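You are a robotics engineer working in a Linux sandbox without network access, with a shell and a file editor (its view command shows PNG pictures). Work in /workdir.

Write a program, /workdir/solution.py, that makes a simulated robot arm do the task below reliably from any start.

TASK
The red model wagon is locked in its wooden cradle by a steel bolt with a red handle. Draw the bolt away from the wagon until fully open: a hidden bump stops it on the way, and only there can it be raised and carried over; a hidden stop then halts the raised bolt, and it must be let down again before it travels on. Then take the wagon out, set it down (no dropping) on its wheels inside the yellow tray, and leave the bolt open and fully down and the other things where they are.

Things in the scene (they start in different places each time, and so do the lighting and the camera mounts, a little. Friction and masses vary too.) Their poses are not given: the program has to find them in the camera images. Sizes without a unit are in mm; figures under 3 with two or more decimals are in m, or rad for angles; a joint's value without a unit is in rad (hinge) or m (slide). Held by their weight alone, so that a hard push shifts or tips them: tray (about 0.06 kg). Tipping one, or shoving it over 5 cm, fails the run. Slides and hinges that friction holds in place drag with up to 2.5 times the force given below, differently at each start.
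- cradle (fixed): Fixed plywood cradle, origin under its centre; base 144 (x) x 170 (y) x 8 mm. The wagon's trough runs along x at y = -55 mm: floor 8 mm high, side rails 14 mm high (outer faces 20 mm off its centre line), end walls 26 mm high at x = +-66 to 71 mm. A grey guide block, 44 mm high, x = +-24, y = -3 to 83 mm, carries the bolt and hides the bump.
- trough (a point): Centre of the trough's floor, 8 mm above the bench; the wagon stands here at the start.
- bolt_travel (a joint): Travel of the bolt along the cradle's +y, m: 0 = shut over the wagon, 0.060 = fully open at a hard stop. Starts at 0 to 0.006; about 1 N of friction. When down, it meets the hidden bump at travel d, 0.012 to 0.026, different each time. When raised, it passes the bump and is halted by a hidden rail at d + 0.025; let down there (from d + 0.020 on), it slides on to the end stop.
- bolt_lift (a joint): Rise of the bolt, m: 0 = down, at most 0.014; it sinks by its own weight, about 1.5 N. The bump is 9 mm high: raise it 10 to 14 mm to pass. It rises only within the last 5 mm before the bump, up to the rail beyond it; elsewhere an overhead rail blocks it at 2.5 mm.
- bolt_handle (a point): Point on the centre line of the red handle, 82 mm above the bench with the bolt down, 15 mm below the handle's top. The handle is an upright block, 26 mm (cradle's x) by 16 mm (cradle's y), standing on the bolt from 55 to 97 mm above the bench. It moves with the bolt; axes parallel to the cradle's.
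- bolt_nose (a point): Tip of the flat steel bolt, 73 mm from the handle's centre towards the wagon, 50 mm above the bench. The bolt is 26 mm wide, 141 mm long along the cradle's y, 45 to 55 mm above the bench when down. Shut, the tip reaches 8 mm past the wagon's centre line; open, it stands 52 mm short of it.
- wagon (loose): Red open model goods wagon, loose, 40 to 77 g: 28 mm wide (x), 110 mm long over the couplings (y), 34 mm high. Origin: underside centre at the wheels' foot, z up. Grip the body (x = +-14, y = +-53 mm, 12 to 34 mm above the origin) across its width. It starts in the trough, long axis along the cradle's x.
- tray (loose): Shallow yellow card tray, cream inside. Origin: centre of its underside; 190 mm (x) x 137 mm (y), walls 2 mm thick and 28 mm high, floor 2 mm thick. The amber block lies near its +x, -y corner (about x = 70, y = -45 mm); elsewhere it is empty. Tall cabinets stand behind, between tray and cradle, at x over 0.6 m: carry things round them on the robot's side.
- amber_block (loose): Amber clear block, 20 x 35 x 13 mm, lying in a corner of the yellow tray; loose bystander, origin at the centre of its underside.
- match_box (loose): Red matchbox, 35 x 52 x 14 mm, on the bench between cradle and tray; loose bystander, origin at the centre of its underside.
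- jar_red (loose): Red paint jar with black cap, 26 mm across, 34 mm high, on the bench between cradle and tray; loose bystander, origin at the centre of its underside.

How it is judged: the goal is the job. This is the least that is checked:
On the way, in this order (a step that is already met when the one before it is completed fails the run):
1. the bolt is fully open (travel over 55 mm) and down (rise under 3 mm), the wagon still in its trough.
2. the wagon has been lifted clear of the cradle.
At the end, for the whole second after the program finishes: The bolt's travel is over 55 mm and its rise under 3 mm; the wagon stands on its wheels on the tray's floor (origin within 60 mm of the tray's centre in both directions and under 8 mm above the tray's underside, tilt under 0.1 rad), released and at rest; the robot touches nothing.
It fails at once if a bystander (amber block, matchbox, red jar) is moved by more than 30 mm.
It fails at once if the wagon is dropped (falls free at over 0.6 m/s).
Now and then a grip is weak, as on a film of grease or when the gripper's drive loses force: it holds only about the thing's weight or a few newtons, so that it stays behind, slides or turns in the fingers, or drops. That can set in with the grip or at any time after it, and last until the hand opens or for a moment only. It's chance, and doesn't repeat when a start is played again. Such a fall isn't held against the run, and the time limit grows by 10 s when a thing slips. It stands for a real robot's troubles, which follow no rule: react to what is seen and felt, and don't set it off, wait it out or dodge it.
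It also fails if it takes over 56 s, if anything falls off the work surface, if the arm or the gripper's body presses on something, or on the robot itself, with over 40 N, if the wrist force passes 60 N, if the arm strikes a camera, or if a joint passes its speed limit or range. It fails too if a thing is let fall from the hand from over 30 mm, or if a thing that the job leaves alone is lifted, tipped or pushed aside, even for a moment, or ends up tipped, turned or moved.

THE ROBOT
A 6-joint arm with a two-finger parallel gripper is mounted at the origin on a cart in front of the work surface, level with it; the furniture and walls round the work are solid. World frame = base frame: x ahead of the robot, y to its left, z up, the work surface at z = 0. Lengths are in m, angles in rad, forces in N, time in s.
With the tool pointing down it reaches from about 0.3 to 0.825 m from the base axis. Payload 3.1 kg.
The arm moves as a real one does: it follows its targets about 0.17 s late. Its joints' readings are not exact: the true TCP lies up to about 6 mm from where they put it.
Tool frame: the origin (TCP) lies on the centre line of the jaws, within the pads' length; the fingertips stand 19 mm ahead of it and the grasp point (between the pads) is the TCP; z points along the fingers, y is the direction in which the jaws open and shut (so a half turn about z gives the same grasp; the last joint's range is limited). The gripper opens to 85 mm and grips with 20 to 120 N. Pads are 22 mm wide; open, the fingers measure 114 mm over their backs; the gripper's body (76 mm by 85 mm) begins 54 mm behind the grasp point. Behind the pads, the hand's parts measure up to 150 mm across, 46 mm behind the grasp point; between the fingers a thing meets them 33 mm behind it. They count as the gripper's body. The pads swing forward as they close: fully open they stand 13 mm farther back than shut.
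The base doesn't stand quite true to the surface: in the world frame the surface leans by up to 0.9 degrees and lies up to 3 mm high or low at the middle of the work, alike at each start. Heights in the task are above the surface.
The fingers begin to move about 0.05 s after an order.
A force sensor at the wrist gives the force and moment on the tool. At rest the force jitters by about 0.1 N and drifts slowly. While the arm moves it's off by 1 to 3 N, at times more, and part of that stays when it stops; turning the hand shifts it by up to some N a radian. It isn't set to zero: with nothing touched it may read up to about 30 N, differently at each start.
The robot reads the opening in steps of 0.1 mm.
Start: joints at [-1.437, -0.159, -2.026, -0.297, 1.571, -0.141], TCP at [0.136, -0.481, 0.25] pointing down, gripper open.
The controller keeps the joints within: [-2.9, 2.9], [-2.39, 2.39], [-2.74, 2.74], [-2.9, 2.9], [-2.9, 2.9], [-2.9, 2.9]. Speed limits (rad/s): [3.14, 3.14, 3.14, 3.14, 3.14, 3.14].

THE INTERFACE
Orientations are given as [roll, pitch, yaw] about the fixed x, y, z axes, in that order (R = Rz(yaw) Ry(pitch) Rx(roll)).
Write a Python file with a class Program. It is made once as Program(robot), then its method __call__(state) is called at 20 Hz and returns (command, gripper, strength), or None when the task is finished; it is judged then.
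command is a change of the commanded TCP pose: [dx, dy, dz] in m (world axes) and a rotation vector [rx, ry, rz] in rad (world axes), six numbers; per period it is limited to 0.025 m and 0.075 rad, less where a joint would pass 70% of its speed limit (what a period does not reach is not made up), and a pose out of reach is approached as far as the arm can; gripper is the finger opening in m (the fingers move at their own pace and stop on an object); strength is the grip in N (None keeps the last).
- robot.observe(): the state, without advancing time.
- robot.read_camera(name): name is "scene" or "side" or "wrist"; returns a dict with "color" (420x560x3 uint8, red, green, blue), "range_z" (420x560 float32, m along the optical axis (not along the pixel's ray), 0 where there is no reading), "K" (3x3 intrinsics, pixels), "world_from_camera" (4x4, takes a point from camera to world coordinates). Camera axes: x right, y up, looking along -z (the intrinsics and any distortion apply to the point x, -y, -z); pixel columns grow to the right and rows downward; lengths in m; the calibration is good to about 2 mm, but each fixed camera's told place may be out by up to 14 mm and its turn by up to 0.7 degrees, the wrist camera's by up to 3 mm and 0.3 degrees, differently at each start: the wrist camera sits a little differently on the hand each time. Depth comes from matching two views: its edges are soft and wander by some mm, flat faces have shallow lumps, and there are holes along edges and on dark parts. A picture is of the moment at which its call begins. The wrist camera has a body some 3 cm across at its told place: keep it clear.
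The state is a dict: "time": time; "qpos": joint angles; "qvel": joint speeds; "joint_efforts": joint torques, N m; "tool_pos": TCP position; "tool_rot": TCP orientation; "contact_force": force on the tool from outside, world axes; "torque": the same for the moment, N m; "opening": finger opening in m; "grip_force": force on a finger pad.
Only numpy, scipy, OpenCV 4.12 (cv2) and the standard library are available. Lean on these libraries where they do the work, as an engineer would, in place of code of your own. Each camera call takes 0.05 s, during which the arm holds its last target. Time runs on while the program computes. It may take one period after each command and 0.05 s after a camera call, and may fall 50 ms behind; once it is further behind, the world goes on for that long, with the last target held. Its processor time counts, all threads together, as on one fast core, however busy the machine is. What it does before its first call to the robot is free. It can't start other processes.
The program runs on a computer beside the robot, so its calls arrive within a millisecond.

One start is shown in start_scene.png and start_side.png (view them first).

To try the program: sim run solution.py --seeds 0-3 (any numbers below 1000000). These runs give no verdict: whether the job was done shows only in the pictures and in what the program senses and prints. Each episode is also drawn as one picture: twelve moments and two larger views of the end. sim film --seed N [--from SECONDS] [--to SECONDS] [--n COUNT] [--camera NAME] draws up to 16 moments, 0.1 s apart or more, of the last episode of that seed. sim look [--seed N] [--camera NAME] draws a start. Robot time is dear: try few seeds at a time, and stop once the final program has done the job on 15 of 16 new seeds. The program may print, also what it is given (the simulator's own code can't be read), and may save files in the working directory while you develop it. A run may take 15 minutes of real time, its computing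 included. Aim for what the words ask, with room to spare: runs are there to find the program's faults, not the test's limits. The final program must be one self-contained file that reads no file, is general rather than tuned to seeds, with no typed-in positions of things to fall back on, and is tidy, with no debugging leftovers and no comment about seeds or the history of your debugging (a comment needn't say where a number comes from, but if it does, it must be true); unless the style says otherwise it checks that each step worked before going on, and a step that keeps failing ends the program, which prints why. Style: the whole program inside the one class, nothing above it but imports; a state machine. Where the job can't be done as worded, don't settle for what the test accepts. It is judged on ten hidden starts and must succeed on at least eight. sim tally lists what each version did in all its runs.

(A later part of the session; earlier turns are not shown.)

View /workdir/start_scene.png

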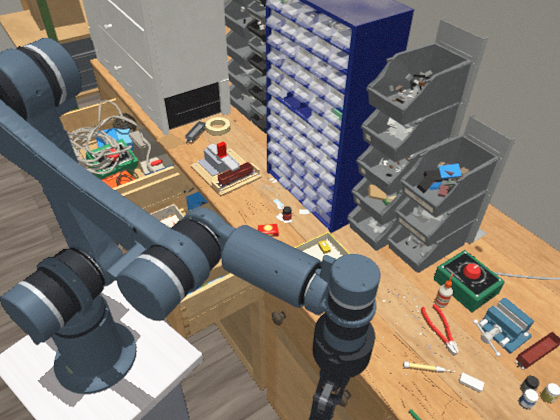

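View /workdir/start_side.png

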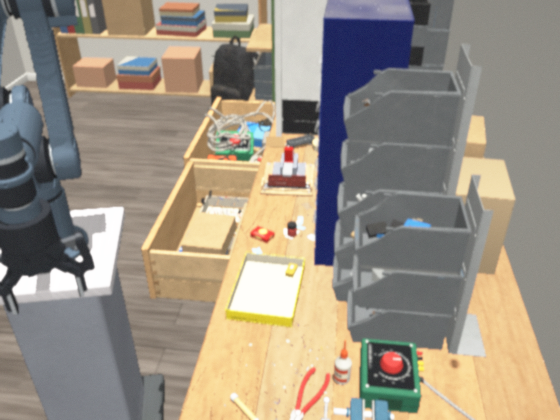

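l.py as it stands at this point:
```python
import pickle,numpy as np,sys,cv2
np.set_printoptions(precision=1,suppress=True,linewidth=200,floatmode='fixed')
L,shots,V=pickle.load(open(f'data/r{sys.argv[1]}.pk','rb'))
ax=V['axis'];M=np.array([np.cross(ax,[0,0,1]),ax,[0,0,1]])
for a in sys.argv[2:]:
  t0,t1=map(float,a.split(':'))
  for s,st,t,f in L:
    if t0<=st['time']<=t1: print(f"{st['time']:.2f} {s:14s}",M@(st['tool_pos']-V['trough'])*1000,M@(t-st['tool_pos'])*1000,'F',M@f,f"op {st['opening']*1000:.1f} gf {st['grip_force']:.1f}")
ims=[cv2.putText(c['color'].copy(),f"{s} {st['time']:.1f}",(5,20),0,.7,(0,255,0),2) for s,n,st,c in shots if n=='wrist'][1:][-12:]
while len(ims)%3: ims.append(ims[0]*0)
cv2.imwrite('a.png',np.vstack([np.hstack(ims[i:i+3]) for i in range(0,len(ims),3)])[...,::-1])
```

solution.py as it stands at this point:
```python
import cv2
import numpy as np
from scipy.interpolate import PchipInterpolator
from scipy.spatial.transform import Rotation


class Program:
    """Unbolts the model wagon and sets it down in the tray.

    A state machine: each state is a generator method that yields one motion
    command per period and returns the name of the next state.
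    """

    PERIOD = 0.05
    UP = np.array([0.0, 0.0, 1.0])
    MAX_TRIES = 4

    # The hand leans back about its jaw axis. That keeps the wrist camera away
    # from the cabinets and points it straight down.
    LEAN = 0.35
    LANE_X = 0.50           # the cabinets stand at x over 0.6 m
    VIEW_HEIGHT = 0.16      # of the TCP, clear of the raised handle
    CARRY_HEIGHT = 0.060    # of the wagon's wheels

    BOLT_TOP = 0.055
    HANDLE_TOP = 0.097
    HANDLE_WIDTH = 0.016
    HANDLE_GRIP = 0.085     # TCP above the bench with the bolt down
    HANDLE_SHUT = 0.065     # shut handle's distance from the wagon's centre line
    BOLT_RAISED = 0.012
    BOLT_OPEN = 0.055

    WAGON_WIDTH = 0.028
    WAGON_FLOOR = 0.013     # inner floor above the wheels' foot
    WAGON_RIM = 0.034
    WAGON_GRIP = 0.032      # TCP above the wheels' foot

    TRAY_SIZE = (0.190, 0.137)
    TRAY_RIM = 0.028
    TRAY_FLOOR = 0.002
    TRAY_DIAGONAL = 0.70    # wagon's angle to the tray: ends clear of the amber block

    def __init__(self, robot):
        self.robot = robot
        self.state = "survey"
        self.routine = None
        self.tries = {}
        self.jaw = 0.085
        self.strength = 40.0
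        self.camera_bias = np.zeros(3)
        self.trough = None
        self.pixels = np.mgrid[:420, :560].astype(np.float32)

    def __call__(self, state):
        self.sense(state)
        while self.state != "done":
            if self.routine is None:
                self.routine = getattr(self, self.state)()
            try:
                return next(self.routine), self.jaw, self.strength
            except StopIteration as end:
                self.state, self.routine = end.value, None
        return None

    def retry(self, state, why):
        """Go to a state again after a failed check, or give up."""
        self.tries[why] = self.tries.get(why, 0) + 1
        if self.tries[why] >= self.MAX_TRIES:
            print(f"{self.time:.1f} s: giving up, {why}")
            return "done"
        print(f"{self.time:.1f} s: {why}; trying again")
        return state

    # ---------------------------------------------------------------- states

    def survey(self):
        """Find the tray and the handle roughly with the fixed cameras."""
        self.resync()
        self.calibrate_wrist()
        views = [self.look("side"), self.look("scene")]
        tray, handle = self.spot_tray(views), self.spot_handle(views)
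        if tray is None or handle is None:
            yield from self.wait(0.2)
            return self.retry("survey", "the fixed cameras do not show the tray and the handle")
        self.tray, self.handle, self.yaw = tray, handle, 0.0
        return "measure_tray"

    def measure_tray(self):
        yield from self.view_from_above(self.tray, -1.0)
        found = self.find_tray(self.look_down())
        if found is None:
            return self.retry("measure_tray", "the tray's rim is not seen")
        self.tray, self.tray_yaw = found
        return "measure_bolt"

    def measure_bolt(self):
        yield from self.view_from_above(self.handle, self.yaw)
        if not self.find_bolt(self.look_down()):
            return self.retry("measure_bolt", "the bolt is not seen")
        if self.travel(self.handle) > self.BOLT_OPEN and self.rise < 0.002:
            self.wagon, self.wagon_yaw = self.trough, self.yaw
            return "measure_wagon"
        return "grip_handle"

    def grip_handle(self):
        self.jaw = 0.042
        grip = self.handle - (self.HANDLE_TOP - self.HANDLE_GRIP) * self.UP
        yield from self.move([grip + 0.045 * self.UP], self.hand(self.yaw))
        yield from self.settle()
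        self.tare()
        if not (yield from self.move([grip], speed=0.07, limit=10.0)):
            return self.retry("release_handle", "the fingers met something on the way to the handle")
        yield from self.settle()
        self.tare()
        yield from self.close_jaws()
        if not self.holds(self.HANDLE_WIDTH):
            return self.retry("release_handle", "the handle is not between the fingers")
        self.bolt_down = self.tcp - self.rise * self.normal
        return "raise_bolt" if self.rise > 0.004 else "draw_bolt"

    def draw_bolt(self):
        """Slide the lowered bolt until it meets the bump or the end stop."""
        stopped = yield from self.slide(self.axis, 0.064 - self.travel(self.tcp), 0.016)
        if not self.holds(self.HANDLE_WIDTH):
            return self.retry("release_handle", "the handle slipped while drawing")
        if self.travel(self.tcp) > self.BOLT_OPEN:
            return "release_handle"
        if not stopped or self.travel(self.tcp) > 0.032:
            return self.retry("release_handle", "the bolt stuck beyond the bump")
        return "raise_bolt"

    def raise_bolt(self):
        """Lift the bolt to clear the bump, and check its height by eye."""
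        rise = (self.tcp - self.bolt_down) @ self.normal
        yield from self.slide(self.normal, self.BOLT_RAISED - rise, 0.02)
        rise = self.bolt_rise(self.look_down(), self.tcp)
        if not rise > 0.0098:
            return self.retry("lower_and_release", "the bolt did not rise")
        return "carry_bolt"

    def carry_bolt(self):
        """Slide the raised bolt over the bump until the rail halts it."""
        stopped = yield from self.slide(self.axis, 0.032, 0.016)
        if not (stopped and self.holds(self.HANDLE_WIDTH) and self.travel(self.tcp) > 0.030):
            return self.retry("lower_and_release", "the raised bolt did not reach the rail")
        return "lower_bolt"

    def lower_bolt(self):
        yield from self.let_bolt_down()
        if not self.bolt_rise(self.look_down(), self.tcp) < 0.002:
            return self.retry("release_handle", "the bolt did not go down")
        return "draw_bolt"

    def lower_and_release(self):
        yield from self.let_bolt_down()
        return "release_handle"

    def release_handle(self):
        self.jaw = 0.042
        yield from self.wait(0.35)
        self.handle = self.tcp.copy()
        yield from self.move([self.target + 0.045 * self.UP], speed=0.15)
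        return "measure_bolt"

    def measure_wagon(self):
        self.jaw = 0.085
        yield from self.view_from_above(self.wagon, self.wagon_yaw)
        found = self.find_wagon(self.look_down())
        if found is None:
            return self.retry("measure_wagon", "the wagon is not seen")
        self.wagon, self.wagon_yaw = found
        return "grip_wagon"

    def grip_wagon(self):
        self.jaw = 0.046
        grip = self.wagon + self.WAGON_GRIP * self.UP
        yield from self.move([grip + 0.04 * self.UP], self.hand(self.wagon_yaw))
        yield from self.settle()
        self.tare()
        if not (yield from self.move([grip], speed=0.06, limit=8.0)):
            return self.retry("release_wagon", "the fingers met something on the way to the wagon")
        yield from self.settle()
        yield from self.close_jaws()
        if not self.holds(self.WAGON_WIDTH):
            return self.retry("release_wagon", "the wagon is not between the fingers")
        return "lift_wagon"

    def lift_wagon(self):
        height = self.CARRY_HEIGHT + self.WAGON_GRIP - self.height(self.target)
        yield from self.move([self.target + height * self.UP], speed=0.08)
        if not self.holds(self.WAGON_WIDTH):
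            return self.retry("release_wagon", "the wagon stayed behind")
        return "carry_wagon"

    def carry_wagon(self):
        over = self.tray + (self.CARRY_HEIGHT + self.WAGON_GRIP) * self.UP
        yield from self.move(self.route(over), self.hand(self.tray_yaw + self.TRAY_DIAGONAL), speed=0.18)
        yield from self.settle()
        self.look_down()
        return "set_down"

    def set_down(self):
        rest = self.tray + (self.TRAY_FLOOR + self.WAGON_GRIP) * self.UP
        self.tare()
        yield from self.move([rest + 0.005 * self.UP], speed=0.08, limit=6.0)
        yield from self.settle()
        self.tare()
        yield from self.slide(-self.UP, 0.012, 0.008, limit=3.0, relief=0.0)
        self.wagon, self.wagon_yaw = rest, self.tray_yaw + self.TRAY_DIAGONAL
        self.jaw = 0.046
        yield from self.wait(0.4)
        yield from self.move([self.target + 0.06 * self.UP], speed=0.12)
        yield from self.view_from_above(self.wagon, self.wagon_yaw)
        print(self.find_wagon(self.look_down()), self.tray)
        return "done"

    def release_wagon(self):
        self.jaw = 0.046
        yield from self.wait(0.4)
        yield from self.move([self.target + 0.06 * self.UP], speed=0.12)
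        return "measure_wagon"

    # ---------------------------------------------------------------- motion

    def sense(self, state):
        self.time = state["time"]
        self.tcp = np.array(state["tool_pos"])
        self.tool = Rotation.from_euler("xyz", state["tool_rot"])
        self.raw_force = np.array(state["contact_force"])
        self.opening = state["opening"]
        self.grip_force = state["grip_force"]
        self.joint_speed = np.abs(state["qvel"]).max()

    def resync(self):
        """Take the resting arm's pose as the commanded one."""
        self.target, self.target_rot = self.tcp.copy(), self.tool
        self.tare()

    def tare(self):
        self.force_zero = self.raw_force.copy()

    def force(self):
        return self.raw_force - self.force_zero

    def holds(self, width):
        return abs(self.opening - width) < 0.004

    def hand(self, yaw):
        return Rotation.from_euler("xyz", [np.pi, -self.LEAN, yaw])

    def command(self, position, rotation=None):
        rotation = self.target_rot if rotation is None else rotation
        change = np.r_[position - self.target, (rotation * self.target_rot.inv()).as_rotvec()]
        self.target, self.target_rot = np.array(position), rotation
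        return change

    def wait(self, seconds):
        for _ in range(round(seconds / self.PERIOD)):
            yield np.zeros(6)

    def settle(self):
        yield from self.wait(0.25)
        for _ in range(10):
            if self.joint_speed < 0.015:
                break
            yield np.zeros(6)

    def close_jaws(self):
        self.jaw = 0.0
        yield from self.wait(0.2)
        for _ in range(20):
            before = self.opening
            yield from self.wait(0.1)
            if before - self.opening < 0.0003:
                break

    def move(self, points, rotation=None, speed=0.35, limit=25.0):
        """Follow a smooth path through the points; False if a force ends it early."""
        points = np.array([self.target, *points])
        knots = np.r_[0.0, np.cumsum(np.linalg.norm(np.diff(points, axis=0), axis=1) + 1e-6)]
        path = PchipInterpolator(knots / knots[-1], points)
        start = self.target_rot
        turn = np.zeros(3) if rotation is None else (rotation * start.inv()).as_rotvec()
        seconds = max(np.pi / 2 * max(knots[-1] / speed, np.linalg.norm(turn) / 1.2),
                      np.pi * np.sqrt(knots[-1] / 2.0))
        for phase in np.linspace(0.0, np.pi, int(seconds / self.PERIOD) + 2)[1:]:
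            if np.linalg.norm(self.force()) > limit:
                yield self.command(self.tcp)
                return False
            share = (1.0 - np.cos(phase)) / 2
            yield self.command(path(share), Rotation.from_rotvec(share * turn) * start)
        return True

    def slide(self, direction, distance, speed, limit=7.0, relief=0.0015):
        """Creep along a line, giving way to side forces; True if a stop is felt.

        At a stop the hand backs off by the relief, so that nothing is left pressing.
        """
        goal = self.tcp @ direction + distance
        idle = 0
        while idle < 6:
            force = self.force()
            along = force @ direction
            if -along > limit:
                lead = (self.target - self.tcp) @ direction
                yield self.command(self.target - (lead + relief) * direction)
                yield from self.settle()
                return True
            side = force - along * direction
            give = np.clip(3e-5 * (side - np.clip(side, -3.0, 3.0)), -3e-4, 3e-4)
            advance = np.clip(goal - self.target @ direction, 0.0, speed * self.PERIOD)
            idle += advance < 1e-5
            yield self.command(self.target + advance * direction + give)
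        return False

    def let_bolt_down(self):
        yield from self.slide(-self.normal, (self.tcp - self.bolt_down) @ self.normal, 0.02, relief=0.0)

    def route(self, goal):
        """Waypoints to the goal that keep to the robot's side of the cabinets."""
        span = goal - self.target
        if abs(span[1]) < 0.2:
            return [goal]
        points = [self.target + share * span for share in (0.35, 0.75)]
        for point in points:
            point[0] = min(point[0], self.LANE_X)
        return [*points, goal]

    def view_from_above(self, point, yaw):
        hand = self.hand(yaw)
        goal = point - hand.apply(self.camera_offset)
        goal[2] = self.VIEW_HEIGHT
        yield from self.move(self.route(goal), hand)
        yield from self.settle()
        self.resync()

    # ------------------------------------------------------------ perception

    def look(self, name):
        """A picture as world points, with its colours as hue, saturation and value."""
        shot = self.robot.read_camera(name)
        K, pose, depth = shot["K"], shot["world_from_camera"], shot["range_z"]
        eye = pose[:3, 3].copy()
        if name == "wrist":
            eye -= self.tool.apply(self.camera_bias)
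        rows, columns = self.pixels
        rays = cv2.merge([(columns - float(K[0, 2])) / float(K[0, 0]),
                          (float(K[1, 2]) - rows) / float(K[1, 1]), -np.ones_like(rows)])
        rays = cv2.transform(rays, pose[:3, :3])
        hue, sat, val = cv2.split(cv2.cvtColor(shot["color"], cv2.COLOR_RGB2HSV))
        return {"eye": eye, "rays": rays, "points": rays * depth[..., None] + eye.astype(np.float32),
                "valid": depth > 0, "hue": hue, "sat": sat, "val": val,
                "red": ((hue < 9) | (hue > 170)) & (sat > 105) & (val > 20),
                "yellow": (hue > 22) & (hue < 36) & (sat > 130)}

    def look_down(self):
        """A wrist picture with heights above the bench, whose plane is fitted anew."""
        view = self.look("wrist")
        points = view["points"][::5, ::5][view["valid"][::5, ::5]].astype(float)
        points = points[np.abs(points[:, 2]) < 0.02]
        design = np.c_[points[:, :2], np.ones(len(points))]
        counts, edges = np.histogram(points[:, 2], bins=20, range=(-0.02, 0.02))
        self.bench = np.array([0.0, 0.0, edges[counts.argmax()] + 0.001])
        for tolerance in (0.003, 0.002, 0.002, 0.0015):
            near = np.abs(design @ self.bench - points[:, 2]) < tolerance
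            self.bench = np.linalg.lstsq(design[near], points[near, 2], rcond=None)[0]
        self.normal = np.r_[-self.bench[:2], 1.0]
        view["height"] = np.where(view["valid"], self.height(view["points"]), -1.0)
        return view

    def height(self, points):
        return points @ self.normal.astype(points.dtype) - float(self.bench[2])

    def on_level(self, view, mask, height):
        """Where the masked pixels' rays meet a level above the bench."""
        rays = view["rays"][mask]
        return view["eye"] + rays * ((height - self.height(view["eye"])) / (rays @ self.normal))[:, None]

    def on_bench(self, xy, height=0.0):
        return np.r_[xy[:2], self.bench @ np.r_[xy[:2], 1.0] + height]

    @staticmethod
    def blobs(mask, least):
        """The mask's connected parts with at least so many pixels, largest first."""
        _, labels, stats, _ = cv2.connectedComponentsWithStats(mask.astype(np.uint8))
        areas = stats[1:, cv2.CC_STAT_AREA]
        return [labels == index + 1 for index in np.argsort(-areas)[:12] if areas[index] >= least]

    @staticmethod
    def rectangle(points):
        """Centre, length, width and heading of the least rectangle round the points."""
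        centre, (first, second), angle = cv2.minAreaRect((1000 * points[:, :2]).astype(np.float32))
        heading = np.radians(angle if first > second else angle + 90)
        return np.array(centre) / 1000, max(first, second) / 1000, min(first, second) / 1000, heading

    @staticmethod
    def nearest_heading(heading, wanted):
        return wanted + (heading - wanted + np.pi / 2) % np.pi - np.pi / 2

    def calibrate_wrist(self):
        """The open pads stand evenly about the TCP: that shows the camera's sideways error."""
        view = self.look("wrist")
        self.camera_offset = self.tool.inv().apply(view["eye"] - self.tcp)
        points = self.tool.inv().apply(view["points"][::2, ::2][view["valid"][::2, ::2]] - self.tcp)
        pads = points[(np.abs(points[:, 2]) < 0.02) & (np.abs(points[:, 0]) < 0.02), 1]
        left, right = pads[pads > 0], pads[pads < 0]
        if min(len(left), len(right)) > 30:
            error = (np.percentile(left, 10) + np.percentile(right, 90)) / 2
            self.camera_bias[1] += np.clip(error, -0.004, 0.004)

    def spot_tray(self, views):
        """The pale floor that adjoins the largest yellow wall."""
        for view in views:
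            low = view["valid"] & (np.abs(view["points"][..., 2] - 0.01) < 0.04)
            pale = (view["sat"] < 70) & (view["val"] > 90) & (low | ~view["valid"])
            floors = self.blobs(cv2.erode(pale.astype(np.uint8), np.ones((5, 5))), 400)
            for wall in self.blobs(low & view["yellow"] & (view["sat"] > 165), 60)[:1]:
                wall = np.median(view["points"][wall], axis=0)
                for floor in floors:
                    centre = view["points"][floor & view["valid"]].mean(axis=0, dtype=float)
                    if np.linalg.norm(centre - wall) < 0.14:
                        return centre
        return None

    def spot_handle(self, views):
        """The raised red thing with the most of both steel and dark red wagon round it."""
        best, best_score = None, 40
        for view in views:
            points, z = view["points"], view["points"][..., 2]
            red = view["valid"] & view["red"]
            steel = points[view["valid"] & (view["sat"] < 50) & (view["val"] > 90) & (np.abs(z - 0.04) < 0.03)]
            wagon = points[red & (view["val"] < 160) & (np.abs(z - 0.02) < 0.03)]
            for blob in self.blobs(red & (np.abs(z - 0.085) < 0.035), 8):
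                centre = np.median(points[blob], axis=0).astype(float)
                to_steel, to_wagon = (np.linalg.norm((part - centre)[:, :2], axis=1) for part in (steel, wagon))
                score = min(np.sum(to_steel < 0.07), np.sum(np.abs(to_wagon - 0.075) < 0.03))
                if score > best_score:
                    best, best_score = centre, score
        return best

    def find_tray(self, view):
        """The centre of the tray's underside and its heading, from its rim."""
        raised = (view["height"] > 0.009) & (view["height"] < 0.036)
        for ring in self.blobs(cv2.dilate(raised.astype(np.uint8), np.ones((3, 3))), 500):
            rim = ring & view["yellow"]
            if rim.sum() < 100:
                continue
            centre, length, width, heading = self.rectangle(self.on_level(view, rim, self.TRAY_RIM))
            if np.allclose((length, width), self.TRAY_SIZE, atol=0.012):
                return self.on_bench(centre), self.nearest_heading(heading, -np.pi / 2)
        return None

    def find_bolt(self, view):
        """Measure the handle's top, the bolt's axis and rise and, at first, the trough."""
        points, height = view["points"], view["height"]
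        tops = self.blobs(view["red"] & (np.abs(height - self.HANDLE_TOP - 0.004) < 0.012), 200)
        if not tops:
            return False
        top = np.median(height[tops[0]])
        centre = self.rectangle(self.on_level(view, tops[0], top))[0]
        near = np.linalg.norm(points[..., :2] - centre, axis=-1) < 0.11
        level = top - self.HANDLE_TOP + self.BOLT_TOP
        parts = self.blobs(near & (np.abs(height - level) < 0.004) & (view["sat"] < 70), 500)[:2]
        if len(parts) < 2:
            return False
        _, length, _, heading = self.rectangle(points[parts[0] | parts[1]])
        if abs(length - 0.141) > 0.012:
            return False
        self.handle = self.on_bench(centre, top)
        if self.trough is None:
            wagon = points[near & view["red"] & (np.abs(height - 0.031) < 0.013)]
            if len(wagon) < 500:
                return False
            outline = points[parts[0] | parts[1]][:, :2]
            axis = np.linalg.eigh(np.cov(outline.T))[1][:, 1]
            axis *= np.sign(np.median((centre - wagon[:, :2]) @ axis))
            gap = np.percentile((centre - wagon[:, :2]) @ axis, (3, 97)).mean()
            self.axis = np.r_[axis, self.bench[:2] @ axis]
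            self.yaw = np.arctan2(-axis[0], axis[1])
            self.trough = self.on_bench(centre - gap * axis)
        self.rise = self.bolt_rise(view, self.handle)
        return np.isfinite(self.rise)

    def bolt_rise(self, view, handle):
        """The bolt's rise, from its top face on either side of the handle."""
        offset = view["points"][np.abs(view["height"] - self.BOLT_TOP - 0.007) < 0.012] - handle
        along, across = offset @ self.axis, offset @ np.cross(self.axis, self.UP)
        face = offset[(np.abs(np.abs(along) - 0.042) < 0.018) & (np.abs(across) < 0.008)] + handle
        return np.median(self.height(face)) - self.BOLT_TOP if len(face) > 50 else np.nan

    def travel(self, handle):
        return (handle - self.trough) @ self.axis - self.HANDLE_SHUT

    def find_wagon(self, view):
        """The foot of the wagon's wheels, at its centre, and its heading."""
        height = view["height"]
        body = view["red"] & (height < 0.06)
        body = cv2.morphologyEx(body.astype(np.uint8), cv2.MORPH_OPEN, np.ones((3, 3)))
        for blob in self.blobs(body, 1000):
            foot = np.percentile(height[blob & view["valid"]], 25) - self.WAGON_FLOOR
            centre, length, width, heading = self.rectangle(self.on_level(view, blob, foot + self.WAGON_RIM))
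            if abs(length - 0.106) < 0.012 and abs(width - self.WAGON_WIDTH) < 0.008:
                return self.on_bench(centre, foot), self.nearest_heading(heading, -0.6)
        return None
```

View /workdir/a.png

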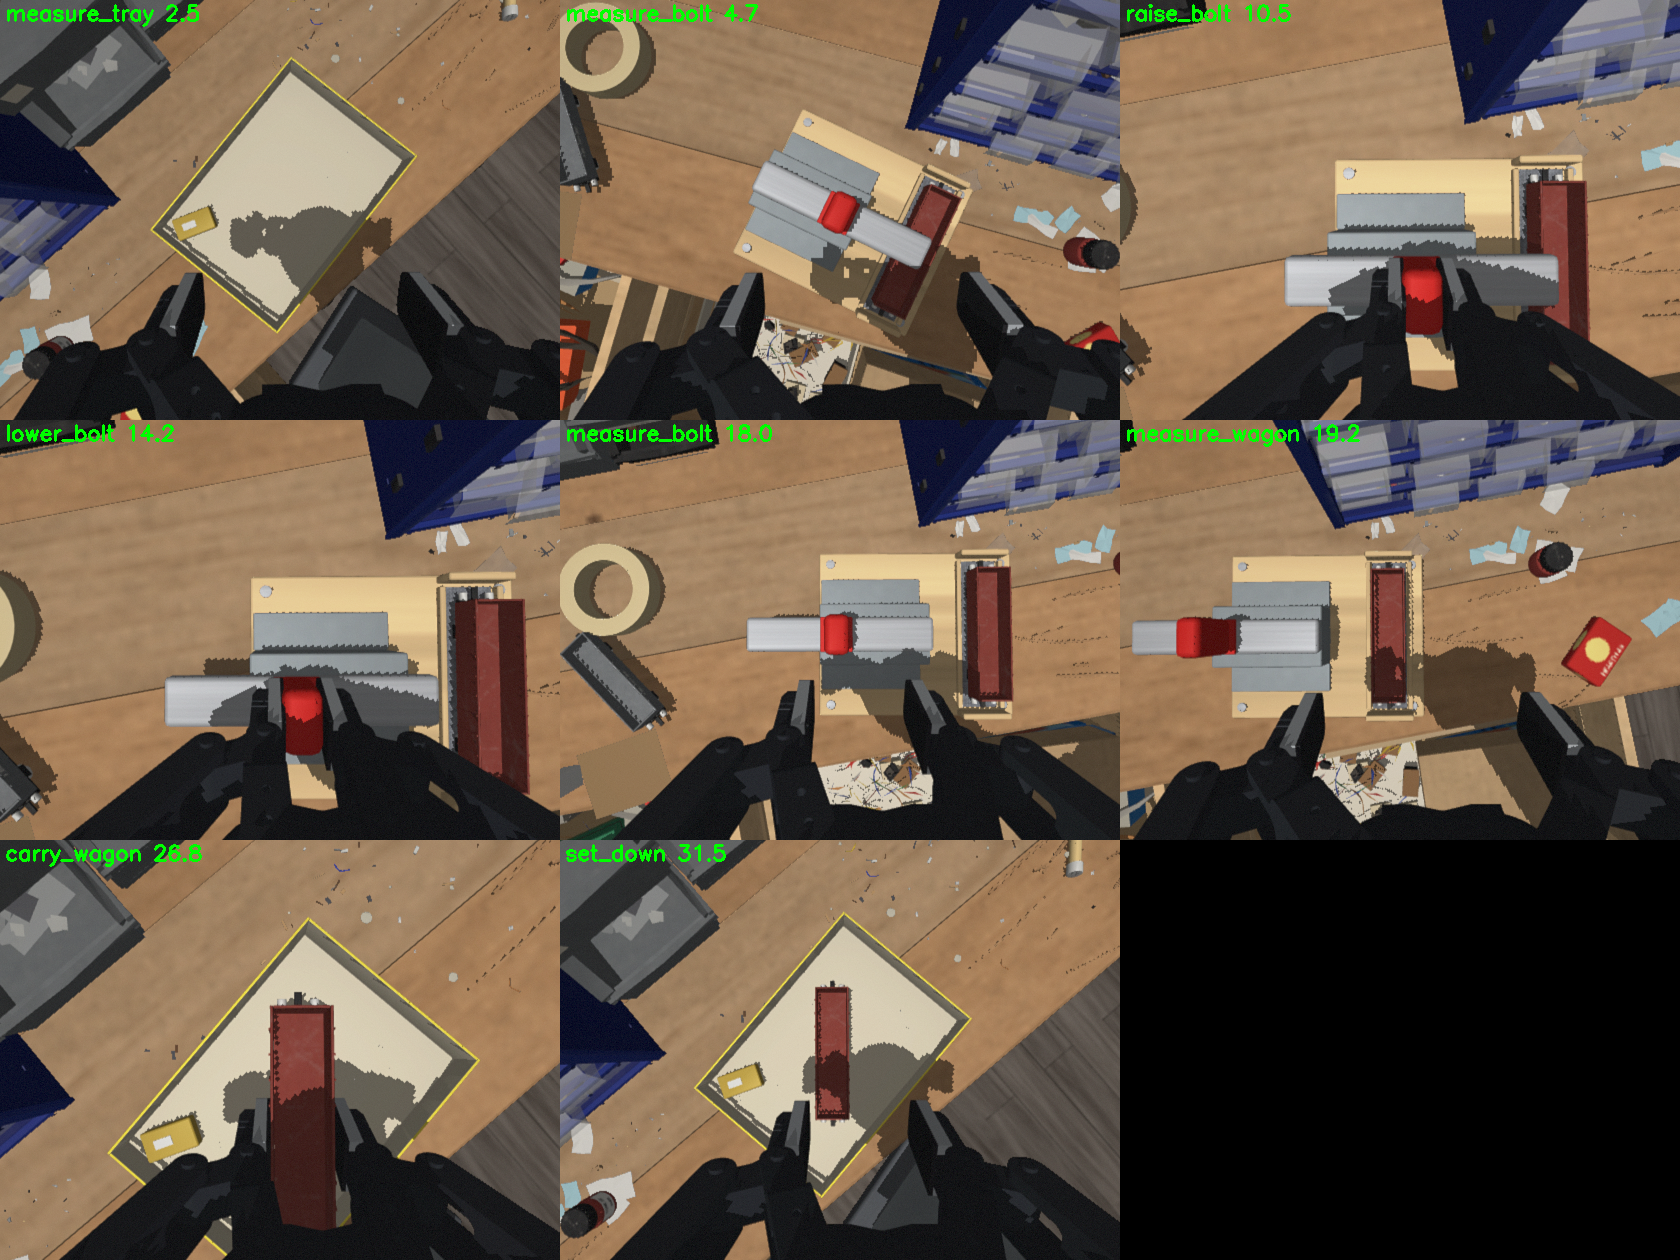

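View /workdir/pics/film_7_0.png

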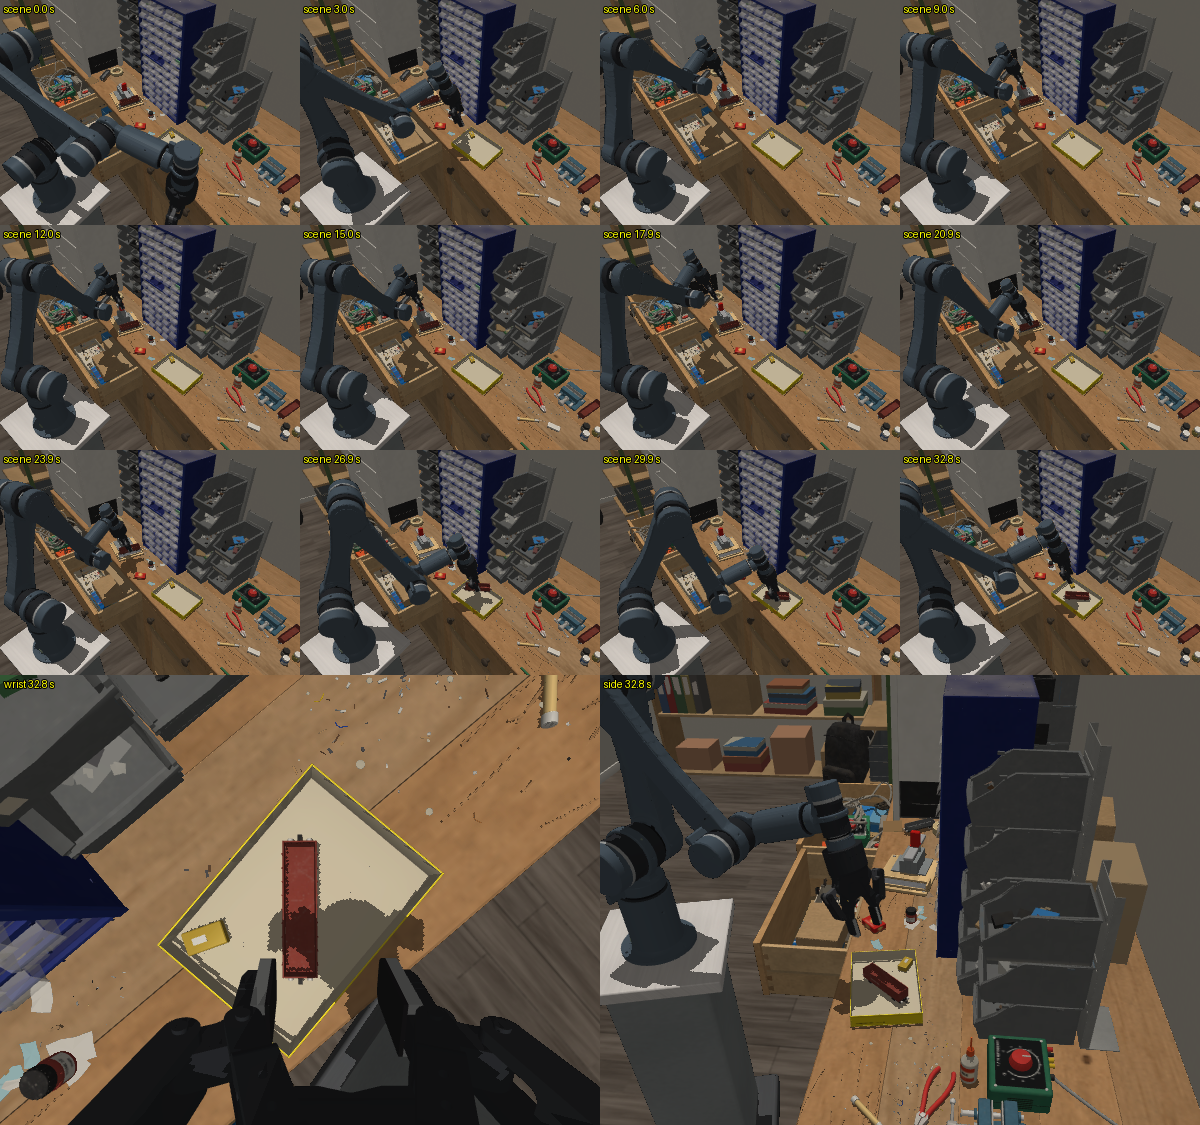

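```bash
cd /workdir; python3 - <<'E'
s=open('solution.py').read()
def between(a,b,new):
    global s
    i=s.index(a); j=s.index(b,i) if b else len(s)
    s=s[:i]+new+s[j:]
def rep(a,b):
    global s
    assert s.count(a)==1,(a,s.count(a))
    s=s.replace(a,b)
rep('LANE_X = 0.50 ','LANE_X = 0.51 ')
rep('''    WAGON_WIDTH = 0.028
''','''    WAGON_LENGTH = 0.106
    WAGON_WIDTH = 0.028
''')
rep('''        self.trough = None
        self.pixels''','''        self.trough = None
        self.held_width = None
        self.end_stop_felt = False
        self.pixels''')
rep('''        if self.travel(self.handle) > self.BOLT_OPEN and self.rise < 0.002:
''','''        if self.end_stop_felt and self.travel(self.handle) > self.BOLT_OPEN and self.rise < 0.002:
            print(f"{self.time:.1f} s: the bolt is open and down")
''')
rep('''        yield from self.close_jaws()
        if not self.holds(self.HANDLE_WIDTH):''','''        yield from self.close_jaws(self.HANDLE_WIDTH)
        if self.lost():''')
between('    def draw_bolt','    def raise_bolt','''    def draw_bolt(self):
        """Slide the lowered bolt until it meets the bump or the end stop."""
        stopped = yield from self.slide(self.axis, 0.072 - self.travel(self.tcp), 0.016)
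        if not stopped:
            return self.retry("release_handle", "the handle slipped while drawing")
        if self.travel(self.tcp) < self.BUMP_ZONE:
            return "raise_bolt"
        if self.travel(self.tcp) < self.BOLT_OPEN:
            return self.retry("release_handle", "the bolt stuck beyond the bump")
        self.end_stop_felt = True
        return "release_handle"

''')
rep('''    BOLT_OPEN = 0.055
''','''    BUMP_ZONE = 0.031       # the bump stops the bolt short of this travel, the rail beyond it
    BOLT_OPEN = 0.055
''')
rep('''        yield from self.slide(self.normal, self.BOLT_RAISED - rise, 0.02)
        rise = self.bolt_rise(self.look_down(), self.tcp)
        if not rise > 0.0098:''','''        yield from self.slide(self.normal, self.BOLT_RAISED - rise, 0.02, limit=9.0)
        if not self.bolt_rise(self.look_down(), self.tcp) > 0.0098:''')
rep('BOLT_RAISED = 0.012','BOLT_RAISED = 0.0125')
rep('''self.slide(self.axis, 0.032, 0.016)
        if not (stopped and self.holds(self.HANDLE_WIDTH) and self.travel(self.tcp) > 0.030):''','''self.slide(self.axis, 0.037, 0.016)
        if not (stopped and self.travel(self.tcp) > self.BUMP_ZONE):''')
rep('''        self.jaw = 0.042
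        yield from self.wait(0.35)
        self.handle = self.tcp.copy()
        yield from self.move([self.target + 0.045 * self.UP], speed=0.15)
''','''        self.handle = self.tcp.copy()
        yield from self.let_go(0.042)
''')
between('    def measure_wagon','    # ---------------------------------------------------------------- motion','''    def measure_wagon(self):
        """See where the wagon stands: in the tray, the job is done."""
        self.jaw = 0.085
        yield from self.view_from_above(self.wagon, self.wagon_yaw)
        view = self.look_down()
        found = self.find_wagon(view)
        if found is None:
            self.wagon = (self.trough + self.tray) / 2
            return self.retry("measure_wagon", "the wagon is not seen")
        self.wagon, self.wagon_yaw, tilt, upright = found
        if np.linalg.norm((self.wagon - view["eye"])[:2]) > 0.03:
            return self.retry("measure_wagon", "the wagon is not right under the camera")
        if not upright:
            return self.retry("measure_wagon", "the wagon is not on its wheels")
        self.tray, self.tray_yaw = self.find_tray(view) or (self.tray, self.tray_yaw)
        offset = Rotation.from_euler("z", -self.tray_yaw).apply(self.wagon - self.tray)
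        if np.all(np.abs(offset) < (0.045, 0.045, 0.006)) and tilt < 0.06:
            print(f"{self.time:.1f} s: the wagon stands in the tray, "
                  f"{1000 * np.hypot(*offset[:2]):.0f} mm from its centre, tilted {tilt:.3f} rad")
            return "done"
        return "grip_wagon"

    def grip_wagon(self):
        self.jaw = 0.046
        grip = self.wagon + self.WAGON_GRIP * self.UP
        yield from self.move([grip + 0.04 * self.UP], self.hand(self.wagon_yaw))
        yield from self.settle()
        self.tare()
        if not (yield from self.move([grip], speed=0.06, limit=8.0)):
            return self.retry("release_wagon", "the fingers met something on the way to the wagon")
        yield from self.settle()
        yield from self.close_jaws(self.WAGON_WIDTH)
        if self.lost():
            return self.retry("release_wagon", "the wagon is not between the fingers")
        return "lift_wagon"

    def lift_wagon(self):
        """Lift the wagon straight up and see that it came along without sliding."""
        rise = max(self.CARRY_HEIGHT - self.height(self.wagon), 0.025)
        yield from self.move([self.target + rise * self.UP], speed=0.08)
        yield from self.wait(0.2)
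        held = self.find_held_wagon()
        if held is None:
            return self.retry("release_wagon", "the wagon stayed behind")
        if held[0][2] < -self.WAGON_GRIP - 0.006 or self.grip_force < self.strength / 3:
            return self.retry("put_back", "the wagon is slipping")
        return "carry_wagon"

    def put_back(self):
        yield from self.land(self.wagon)
        return "release_wagon"

    def carry_wagon(self):
        over = self.tray + (self.CARRY_HEIGHT + self.WAGON_GRIP) * self.UP
        yaw = self.tray_yaw + self.TRAY_DIAGONAL
        self.tare()
        arrived = yield from self.move(self.route(over), self.hand(yaw), speed=0.18)
        self.wagon, self.wagon_yaw = self.tcp.copy(), self.tool.as_euler("xyz")[2]
        yield from self.settle()
        if self.find_held_wagon() is None:
            return self.retry("release_wagon", "the wagon slipped out on the way")
        if not arrived:
            return self.retry("carry_wagon", "something is in the way to the tray")
        return "set_down"

    def set_down(self):
        self.wagon = self.tray + self.TRAY_FLOOR * self.UP
        self.wagon_yaw = self.tray_yaw + self.TRAY_DIAGONAL
        if not (yield from self.land(self.wagon)):
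            return self.retry("release_wagon", "the wagon slipped before its wheels were felt to touch")
        return "release_wagon"

    def release_wagon(self):
        yield from self.let_go(0.046)
        return "measure_wagon"

''')
between('    def holds','    def hand','''    def lost(self):
        """Whether the jaws no longer stand at the width of what they should hold."""
        return self.held_width is not None and abs(self.opening - self.held_width) > 0.005

''')
between('    def close_jaws','    def move','''    def close_jaws(self, width):
        self.jaw, self.held_width = 0.0, width
        yield from self.wait(0.2)
        for _ in range(20):
            before = self.opening
            yield from self.wait(0.1)
            if before - self.opening < 0.0003:
                break

    def let_go(self, opening):
        self.jaw, self.held_width = max(opening, self.opening), None
        yield from self.wait(0.35)
        self.tare()
        yield from self.move([self.target + 0.05 * self.UP], speed=0.15)

''')
rep('False if a force ends it early','False if a force or a lost grip ends it')
rep('if np.linalg.norm(self.force()) > limit:','if np.linalg.norm(self.force()) > limit or self.lost():')
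rep('while idle < 6:','while idle < 6 and not self.lost():')
rep('relief=0.0015','relief=0.001')
rep('''                return True
            side''','''                return not self.lost()
            side''')
rep('''    def route(''','''    def land(self, place):
        """Level the held wagon and lower it until its wheels are felt on the place."""
        held = self.find_held_wagon()
        if held is None:
            return False
        foot, pitch = held
        level = Rotation.from_rotvec(np.clip(-pitch, -0.4, 0.3) * self.target_rot.apply([0.0, 1.0, 0.0]))
        rest = place - level.apply(foot)
        if abs(pitch) > 0.05 or np.linalg.norm((rest - self.target)[:2]) > 0.006:
            yield from self.move([np.r_[rest[:2], self.target[2]]], level * self.target_rot, speed=0.08)
            yield from self.settle()
        self.tare()
        if not (yield from self.move([rest + 0.004 * self.UP], speed=0.08, limit=6.0)):
            return not self.lost()
        yield from self.settle()
        self.tare()
        return (yield from self.slide(-self.UP, 0.011, 0.010, limit=2.5, relief=0.0))

    def route(''')
between('    def find_wagon',None,'''    @staticmethod
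    def fit_floor(design, heights):
        """Least squares that leaves out the walls and stray points."""
        fit = np.linalg.lstsq(design, heights, rcond=None)[0]
        for _ in range(4):
            error = np.abs(design @ fit - heights)
            close = error <= np.percentile(error, 70)
            fit = np.linalg.lstsq(design[close], heights[close], rcond=None)[0]
        return fit

    def find_wagon(self, view):
        """The standing wagon: its wheels' foot, heading and tilt, and whether its open side is up."""
        body = view["red"] & (view["sat"] < 185) & (view["height"] < 0.08)
        body = cv2.morphologyEx(body.astype(np.uint8), cv2.MORPH_OPEN, np.ones((3, 3)))
        for blob in self.blobs(body, 1000):
            points, heights = view["points"][blob & view["valid"]], view["height"][blob & view["valid"]]
            rim = np.percentile(heights, 25) - self.WAGON_FLOOR + self.WAGON_RIM
            centre, length, width, heading = self.rectangle(self.on_level(view, blob, rim))
            if abs(length - self.WAGON_LENGTH) > 0.016 or abs(width - self.WAGON_WIDTH) > 0.013:
                continue
            local = Rotation.from_euler("z", -heading).apply(points - np.r_[centre, 0.0])
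            design = np.c_[local[:, :2], np.ones(len(local))]
            inner = (np.abs(local[:, 0]) < 0.04) & (np.abs(local[:, 1]) < 0.006)
            if inner.sum() < 100:
                continue
            pitch, floor = self.fit_floor(design[inner][:, ::2], heights[inner])
            walls = np.percentile(heights - pitch * local[:, 0] - floor, 90)
            return (self.on_bench(centre, floor - self.WAGON_FLOOR), self.nearest_heading(heading, self.yaw),
                    abs(np.arctan(pitch)), walls > 0.007)
        return None

    def find_held_wagon(self):
        """The held wagon's foot as seen from the TCP, and its pitch about the jaw axis."""
        if self.lost():
            return None
        view = self.look("wrist")
        across = self.tool.apply([0.0, 1.0, 0.0])
        ahead = np.cross(self.UP, across)
        offset = view["points"][view["red"] & view["valid"]] - self.tcp
        offset = offset[(np.abs(offset @ across) < 0.007) & (np.linalg.norm(offset, axis=1) < 0.085)]
        along, up = offset @ ahead, offset[:, 2]
        middle = np.abs(along) < 0.03
        if middle.sum() < 300:
            return None
        slope, floor = self.fit_floor(np.c_[along, np.ones(len(along))][middle], up[middle])
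        if floor < -0.045:
            return None
        pitch = np.arctan(slope)
        lengthwise = np.cos(pitch) * ahead + np.sin(pitch) * self.UP
        centre = np.percentile((offset - floor * self.UP) @ lengthwise, 99.5) - self.WAGON_LENGTH / 2
        foot = floor * self.UP + centre * lengthwise - self.WAGON_FLOOR * np.cross(across, lengthwise)
        return foot, pitch
''')
open('solution.py','w').write(s)
E
cat >> wrap.txt <<'E'
    def find_held_wagon(s):
        r=super().find_held_wagon(); print('   held',r and ((r[0]*1000).round(1),round(r[1],3))); return r
    def find_wagon(s,v):
        r=super().find_wagon(v); print('   wagon',r and ((r[0]*1000).round(1),np.round(r[1:],3))); return r
E
cat > t3.py <<'E'
import pickle,numpy as np,time,sys
from scipy.spatial.transform import Rotation
from solution import Program
np.set_printoptions(precision=4,suppress=True,linewidth=200)
class R:
    def read_camera(s,n): return s.c
r=R();p=Program(r)
L,shots,V=pickle.load(open(f'data/r{sys.argv[1]}.pk','rb'));vars(p).update(V)
for s,n,st,c in shots[-3:]:
    p.sense(st);r.c=c;v=p.look_down();print(s,p.find_wagon(v),p.find_tray(v),p.find_held_wagon())
    m=v['red']&(v['height']>.015)&(np.linalg.norm((v['points']-v['eye'])[...,:2],axis=-1)<.06);print(np.percentile(v['sat'][m],[1,50,99]),np.percentile(v['hue'][m],[1,50,99]))
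# sign check: a positive turn about tool y must raise the far end
h=p.hand(0.);a=h.apply([0,1,0]);ah=np.cross([0,0,1],a);print(a,ah,Rotation.from_rotvec(.1*a).apply(ah),np.cross(a,ah),(Rotation.from_rotvec(.1*a)*h).as_euler('xyz'))
E
python3 t3.py 0
```

```text
measure_wagon (array([0.5782, 0.1344, 0.004 ]), np.float64(-0.45547151964660015), np.float64(0.004560113091589978), np.True_) None None
[118. 144. 166.] [0. 3. 7.]
carry_wagon None (array([ 0.4823, -0.2433, -0.0011]), np.float64(-1.672950525678429)) (array([ 0.0001, -0.0001, -0.0319]), np.float64(-0.0029074365682146817))
[119. 144. 168.] [  0.    3.  175.5]
set_down (array([ 0.4829, -0.2428,  0.0008]), np.float64(-0.9724899570864493), np.float64(0.001502129631373446), np.True_) (array([ 0.4821, -0.2432, -0.0012]), np.float64(-1.672409105028816)) None
[110. 144. 166.] [0. 3. 7.]
[-0. -1.  0.] [ 1. -0.  0.] [ 0.995  -0.      0.0998] [0. 0. 1.] [ 3.1416 -0.45    0.    ]
```

```bash
cd /workdir; sed -i 's/np.clip(-pitch, -0.4, 0.3)/np.clip(-pitch, -0.2, 0.35)/' solution.py; cat solution.py wrap.txt > dev.py; sim run dev.py --seeds 1-4
```

```text
seed 1: ran (38.4 s)
  peaks (forces smoothed over 0.04 s; joint_speed as a share of its limit): {'wrist_N': 14.7, 'joint_speed': 0.25}
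  printed:
    0.00 measure_tray tcp [ 133.9 -478.   242.5] F [0. 0. 0.] op 85.4 gf 0 
    2.40 measure_bolt tcp [ 491.4 -262.9  167.6] F [0. 0. 0.] op 85.0 gf 0 
       rise 0.11 travel 3.2
    5.20 grip_handle tcp [563.1 257.  160.4] F [0. 0. 0.] op 85.0 gf 0 trav -2.7
    7.75 draw_bolt tcp [597.8 261.8  79.6] F [-0.6 -0.2  1.8] op 15.4 gf 45 trav 2.2
    9.45 raise_bolt tcp [598.  279.1  79.4] F [-5.8 -6.5  6.8] op 15.4 gf 46 trav 19.5
       rise 11.96 travel 17.2
    10.35 carry_bolt tcp [597.3 277.   91.3] F [ 3.7  1.5 -1.7] op 15.4 gf 44 trav 17.2
    12.75 lower_bolt tcp [598.  304.1  90. ] F [-7.7 -5.5 -0.2] op 15.4 gf 45 trav 44.4
       rise 1.88 travel 44.7
    13.70 draw_bolt tcp [596.8 304.3  81.2] F [ 1.5  1.2 -1.6] op 15.4 gf 44 trav 44.7
    15.60 release_handle tcp [597.2 321.4  79. ] F [-5.  -7.7 11. ] op 15.4 gf 46 trav 61.8
    16.50 measure_bolt tcp [597.5 317.3 118.3] F [-0.3 -0.1 -0. ] op 42.0 gf 0 trav 57.3
       rise 0.13 travel 61.0
    17.3 s: the bolt is open and down
    17.30 measure_wagon tcp [566.1 306.7 159.7] F [0. 0. 0.] op 42.0 gf 0 
       wagon (array([595.4, 195.3,   3.4]), array([0.016, 0.001, 1.   ]))
    18.60 grip_wagon tcp [564.  182.3 159.9] F [0. 0. 0.] op 84.9 gf 0 
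    21.35 lift_wagon tcp [595.7 194.7  35.8] F [0.2 0.4 0.8] op 26.8 gf 43 
       held None
    22.3 s: the wagon stayed behind; trying again
    22.30 release_wagon tcp [595.8 194.8  66.2] F [0.7 0.5 0.4] op 0.0 gf 0 
    23.20 measure_wagon tcp [598.4 195.4 102.1] F [1.3 0.2 0.2] op 46.0 gf 0 
       wagon (array([594.2, 195. ,   3.5]), array([0.013, 0.001, 1.   ]))
    24.05 grip_wagon tcp [563.2 182.  160.1] F [0. 0. 0.] op 84.9 gf 0 
    26.80 lift_wagon tcp [593.8 195.1  35.8] F [-0.2 -0.2  0.8] op 26.8 gf 43 
       held (array([  4.7,   0.1, -32.4]), np.float64(-0.009))
    28.05 carry_wagon tcp [593.6 195.   86.8] F [0. 0. 0.] op 26.8 gf 43 
       held (array([  1.4,  -4.5, -32.3]), np.float64(-0.011))
       held (array([  1.5,  -4.8, -32.3]), np.float64(-0.008))
    32.80 set_down tcp [ 511.6 -294.9   91.7] F [0. 0. 0.] op 26.8 gf 43 trav -553.0
    35.15 release_wagon tcp [ 509.7 -290.    33.5] F [-0.5  0.7  4.2] op 26.8 gf 43 
    36.05 measure_wagon tcp [ 512.6 -291.6   74. ] F [0.1 0.4 0.1] op 46.0 gf 0 
       wagon (array([ 510.3, -291.4,    1.3]), array([-1.266e+00,  1.000e-03,  1.000e+00]))
    37.0 s: the wagon stands in the tray, 4 mm from its centre, tilted 0.001 rad
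    37.05 done tcp [ 490.2 -267.2  159.7] F [0. 0. 0.] op 84.9 gf 0 trav -525.7
    saved 4 bias [ 0.         -0.00270593  0.        ] yaw 0.017115870255142128
seed 2: ran (37.45 s)
  peaks (forces smoothed over 0.04 s; joint_speed as a share of its limit): {'wrist_N': 22.3, 'joint_speed': 0.33}
  printed:
    0.00 measure_tray tcp [ 133.9 -478.   242.6] F [0. 0. 0.] op 85.4 gf 0 
    2.45 measure_bolt tcp [ 491.7 -237.5  167.5] F [0. 0. 0.] op 85.0 gf 0 
       rise 0.62 travel 2.9
    4.85 grip_handle tcp [550.3 203.7 160.5] F [0. 0. 0.] op 85.0 gf 0 trav -7.9
    7.60 draw_bolt tcp [590.  196.9  77.4] F [-1.1  0.3  1.6] op 15.4 gf 45 trav 3.0
    9.50 raise_bolt tcp [599.4 215.9  77.1] F [-13.9  -5.   11.4] op 15.5 gf 47 trav 24.2
       rise 12.08 travel 21.2
    10.35 carry_bolt tcp [597.4 213.8  88.7] F [ 2.4  0.1 -2.1] op 15.4 gf 44 trav 21.2
    12.65 lower_bolt tcp [608.8 239.4  86. ] F [-2.1 -8.8 -0.4] op 15.4 gf 45 trav 49.4
       rise 0.62 travel 48.7
    13.60 draw_bolt tcp [608.4 238.7  77.1] F [0.7 0.6 1.1] op 15.4 gf 45 trav 48.7
    15.30 release_handle tcp [614.5 251.1  76.7] F [-13.1  -4.7  15.3] op 15.5 gf 47 trav 62.4
    16.20 measure_bolt tcp [613.1 249.3 116. ] F [-0.  -0.6  0.2] op 42.0 gf 0 trav 59.7
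       rise 0.51 travel 61.5
    17.0 s: the bolt is open and down
    17.00 measure_wagon tcp [581.2 251.9 160.1] F [0. 0. 0.] op 42.0 gf 0 
       wagon (array([562.4, 136.2,   1.4]), array([-0.415,  0.004,  1.   ]))
    18.15 grip_wagon tcp [525.1 137.7 159.6] F [0. 0. 0.] op 84.9 gf 0 
    20.90 lift_wagon tcp [562.6 135.5  33.7] F [-0.1 -0.3  0.9] op 26.9 gf 43 
       held None
    21.9 s: the wagon stayed behind; trying again
    21.90 release_wagon tcp [562.9 134.4  67.4] F [ 0.3 -0.6  0.2] op 0.0 gf 0 
    22.80 measure_wagon tcp [564.2 134.6 102. ] F [-0.5 -0.3  0.4] op 46.0 gf 0 
       wagon (array([562.2, 135.5,   1.4]), array([-0.414,  0.003,  1.   ]))
    23.70 grip_wagon tcp [527.8 137.1 159.9] F [0. 0. 0.] op 84.9 gf 0 
    26.45 lift_wagon tcp [561.8 136.   33.7] F [ 0.3 -0.1  0.8] op 26.9 gf 43 
       held (array([  0.5,  -0.2, -31.6]), np.float64(-0.004))
    27.70 carry_wagon tcp [561.7 136.   84.6] F [0. 0. 0.] op 26.9 gf 43 
       held (array([  0.6,  -0.8, -31.6]), np.float64(0.001))
       held (array([  0.5,  -0.7, -31.6]), np.float64(-0.004))
    31.75 set_down tcp [ 506.  -280.    88.3] F [0. 0. 0.] op 26.9 gf 43 trav -467.6
    34.15 release_wagon tcp [ 506.1 -280.2   30.3] F [-0.5  0.3  7.3] op 26.9 gf 44 
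    35.05 measure_wagon tcp [ 506.1 -280.2   70.2] F [-0.5 -0.5  0.2] op 46.0 gf 0 
       wagon (array([ 505.8, -280.6,   -1.8]), array([-0.939,  0.001,  1.   ]))
    36.1 s: the wagon stands in the tray, 1 mm from its centre, tilted 0.001 rad
    36.10 done tcp [ 476.6 -260.7  159.8] F [0. 0. 0.] op 84.9 gf 0 trav -462.7
    saved 3 bias [ 0.         -0.00024543  0.        ] yaw -0.4137573112551409
seed 3: ran (31.1 s)
  peaks (forces smoothed over 0.04 s; joint_speed as a share of its limit): {'wrist_N': 11.96, 'joint_speed': 0.26}
  printed:
    0.00 measure_tray tcp [ 133.9 -478.   242.5] F [0. 0. 0.] op 85.4 gf 0 
    2.50 measure_bolt tcp [ 487.9 -205.3  167.5] F [0. 0. 0.] op 85.0 gf 0 
       rise 0.48 travel 2.8
    4.70 grip_handle tcp [550.3 191.  160.6] F [0. 0. 0.] op 85.0 gf 0 trav -4.0
    7.30 draw_bolt tcp [580.9 191.6  80.1] F [-0.5  0.3  1.5] op 15.4 gf 45 trav 2.5
    8.95 raise_bolt tcp [584.1 207.7  79.9] F [-7.1 -5.9  4.1] op 15.4 gf 45 trav 18.9
       rise 12.7 travel 17.7
    9.80 carry_bolt tcp [583.1 206.8  92.1] F [ 3.9  1.2 -1.4] op 15.4 gf 44 trav 17.7
    12.10 lower_bolt tcp [588.2 232.4  90.2] F [-5.3 -7.3  0.2] op 15.4 gf 45 trav 43.8
       rise 1.43 travel 43.9
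    13.05 draw_bolt tcp [587.5 232.5  80.7] F [ 3.2  1.5 -1. ] op 15.4 gf 44 trav 43.9
    14.95 release_handle tcp [590.8 249.3  79.6] F [-3.5 -7.6  3.3] op 15.4 gf 45 trav 61.1
    15.85 measure_bolt tcp [590.5 245.9 119.3] F [-0.2  0.3 -0.4] op 42.0 gf 0 trav 57.3
       rise 0.5 travel 60.3
    16.6 s: the bolt is open and down
    16.65 measure_wagon tcp [557.8 241.4 159.9] F [0. 0. 0.] op 42.0 gf 0 
       wagon (array([569.5, 125. ,   3.9]), array([-0.168,  0.002,  1.   ]))
    17.80 grip_wagon tcp [532.9 119.2 159.8] F [0. 0. 0.] op 84.9 gf 0 
    20.55 lift_wagon tcp [569.7 124.6  36.3] F [ 0.3 -0.   0.8] op 26.8 gf 43 
       held (array([ -0. ,   0. , -31.7]), np.float64(-0.008))
    21.80 carry_wagon tcp [569.5 124.6  87.2] F [0. 0. 0.] op 26.8 gf 43 
       held (array([  0.1,  -0.2, -31.7]), np.float64(-0.009))
       held (array([  0. ,  -0.1, -31.7]), np.float64(-0.005))
    25.45 set_down tcp [ 505.  -244.    90.8] F [0. 0. 0.] op 26.8 gf 43 trav -439.8
    27.85 release_wagon tcp [ 505.5 -244.8   32.8] F [0.2 0.5 7. ] op 26.8 gf 44 
    28.75 measure_wagon tcp [ 505.9 -244.8   72.9] F [0.8 0.2 0.6] op 46.0 gf 0 
       wagon (array([ 505.4, -244.1,    0.8]), array([-1.218,  0.   ,  1.   ]))
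    29.8 s: the wagon stands in the tray, 0 mm from its centre, tilted 0.000 rad
    29.75 done tcp [ 481.9 -217.9  159.7] F [0. 0. 0.] op 84.9 gf 0 trav -418.6
    saved 2 bias [ 0.         -0.00060961  0.        ] yaw -0.16899002135816196
seed 4: ran (21.3 s)
  peaks (forces smoothed over 0.04 s; joint_speed as a share of its limit): {'wrist_N': 22.42, 'joint_speed': 0.33}
  printed:
    0.00 measure_tray tcp [ 133.9 -478.   242.5] F [0. 0. 0.] op 85.4 gf 0 
    2.60 measure_bolt tcp [ 490.9 -183.8  167.5] F [0. 0. 0.] op 85.0 gf 0 
       rise 0.19 travel 2.6
    4.90 grip_handle tcp [579.3 207.7 160.5] F [0. 0. 0.] op 85.0 gf 0 trav -26.0
    7.85 draw_bolt tcp [624.9 216.6  77.7] F [-0.3 -0.   1.1] op 15.5 gf 45 trav 1.6
    9.50 raise_bolt tcp [631.8 230.9  77.4] F [-9.8 -5.3 12.9] op 15.5 gf 47 trav 17.5
       rise 11.97 travel 14.9
    10.40 carry_bolt tcp [630.1 228.9  89.4] F [ 3.5  0.4 -1.6] op 15.5 gf 45 trav 14.9
    12.70 lower_bolt tcp [641.5 254.   87.6] F [-0.6 -4.4 -0.5] op 15.5 gf 45 trav 42.4
       rise 0.28 travel 40.3
    13.65 draw_bolt tcp [640.6 251.9  77.4] F [1.3 0.5 0.8] op 15.5 gf 45 trav 40.3
    15.70 release_handle tcp [649.  270.3  77.1] F [-7.9 -5.6 11. ] op 15.5 gf 47 trav 60.5
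    16.60 measure_bolt tcp [647.1 267.1 116.3] F [ 1.1 -1.3  0.4] op 42.0 gf 0 trav 56.3
       rise 0.09 travel 59.9
    17.4 s: the bolt is open and down
    17.40 measure_wagon tcp [615.5 271.2 160. ] F [0. 0. 0.] op 42.0 gf 0 
       wagon (array([597. , 155.4,   2.1]), array([-0.408,  0.   ,  0.   ]))
    18.6 s: the wagon is not on its wheels; trying again
       wagon (array([596. , 154.5,   2.1]), array([-0.407,  0.002,  0.   ]))
    19.0 s: the wagon is not on its wheels; trying again
       wagon (array([596.3, 154.7,   2.1]), array([-0.417,  0.002,  0.   ]))
    19.4 s: the wagon is not on its wheels; trying again
       wagon (array([596.4, 154.4,   2.1]), array([-0.417,  0.   ,  0.   ]))
    19.9 s: giving up, the wagon is not on its wheels
    19.95 done tcp [560.9 155.9 158.4] F [0. 0. 0.] op 84.9 gf 0 trav -80.8
    saved 1 bias [ 0.       -0.000631  0.      ] yaw -0.41855674637670287
seed 1 drawn, picture: /workdir/pics/film_11_1.png
seed 2 drawn, picture: /workdir/pics/film_11_2.png
seed 3 drawn, picture: /workdir/pics/film_11_3.png
seed 4 drawn, picture: /workdir/pics/film_11_4.png
4 run
```

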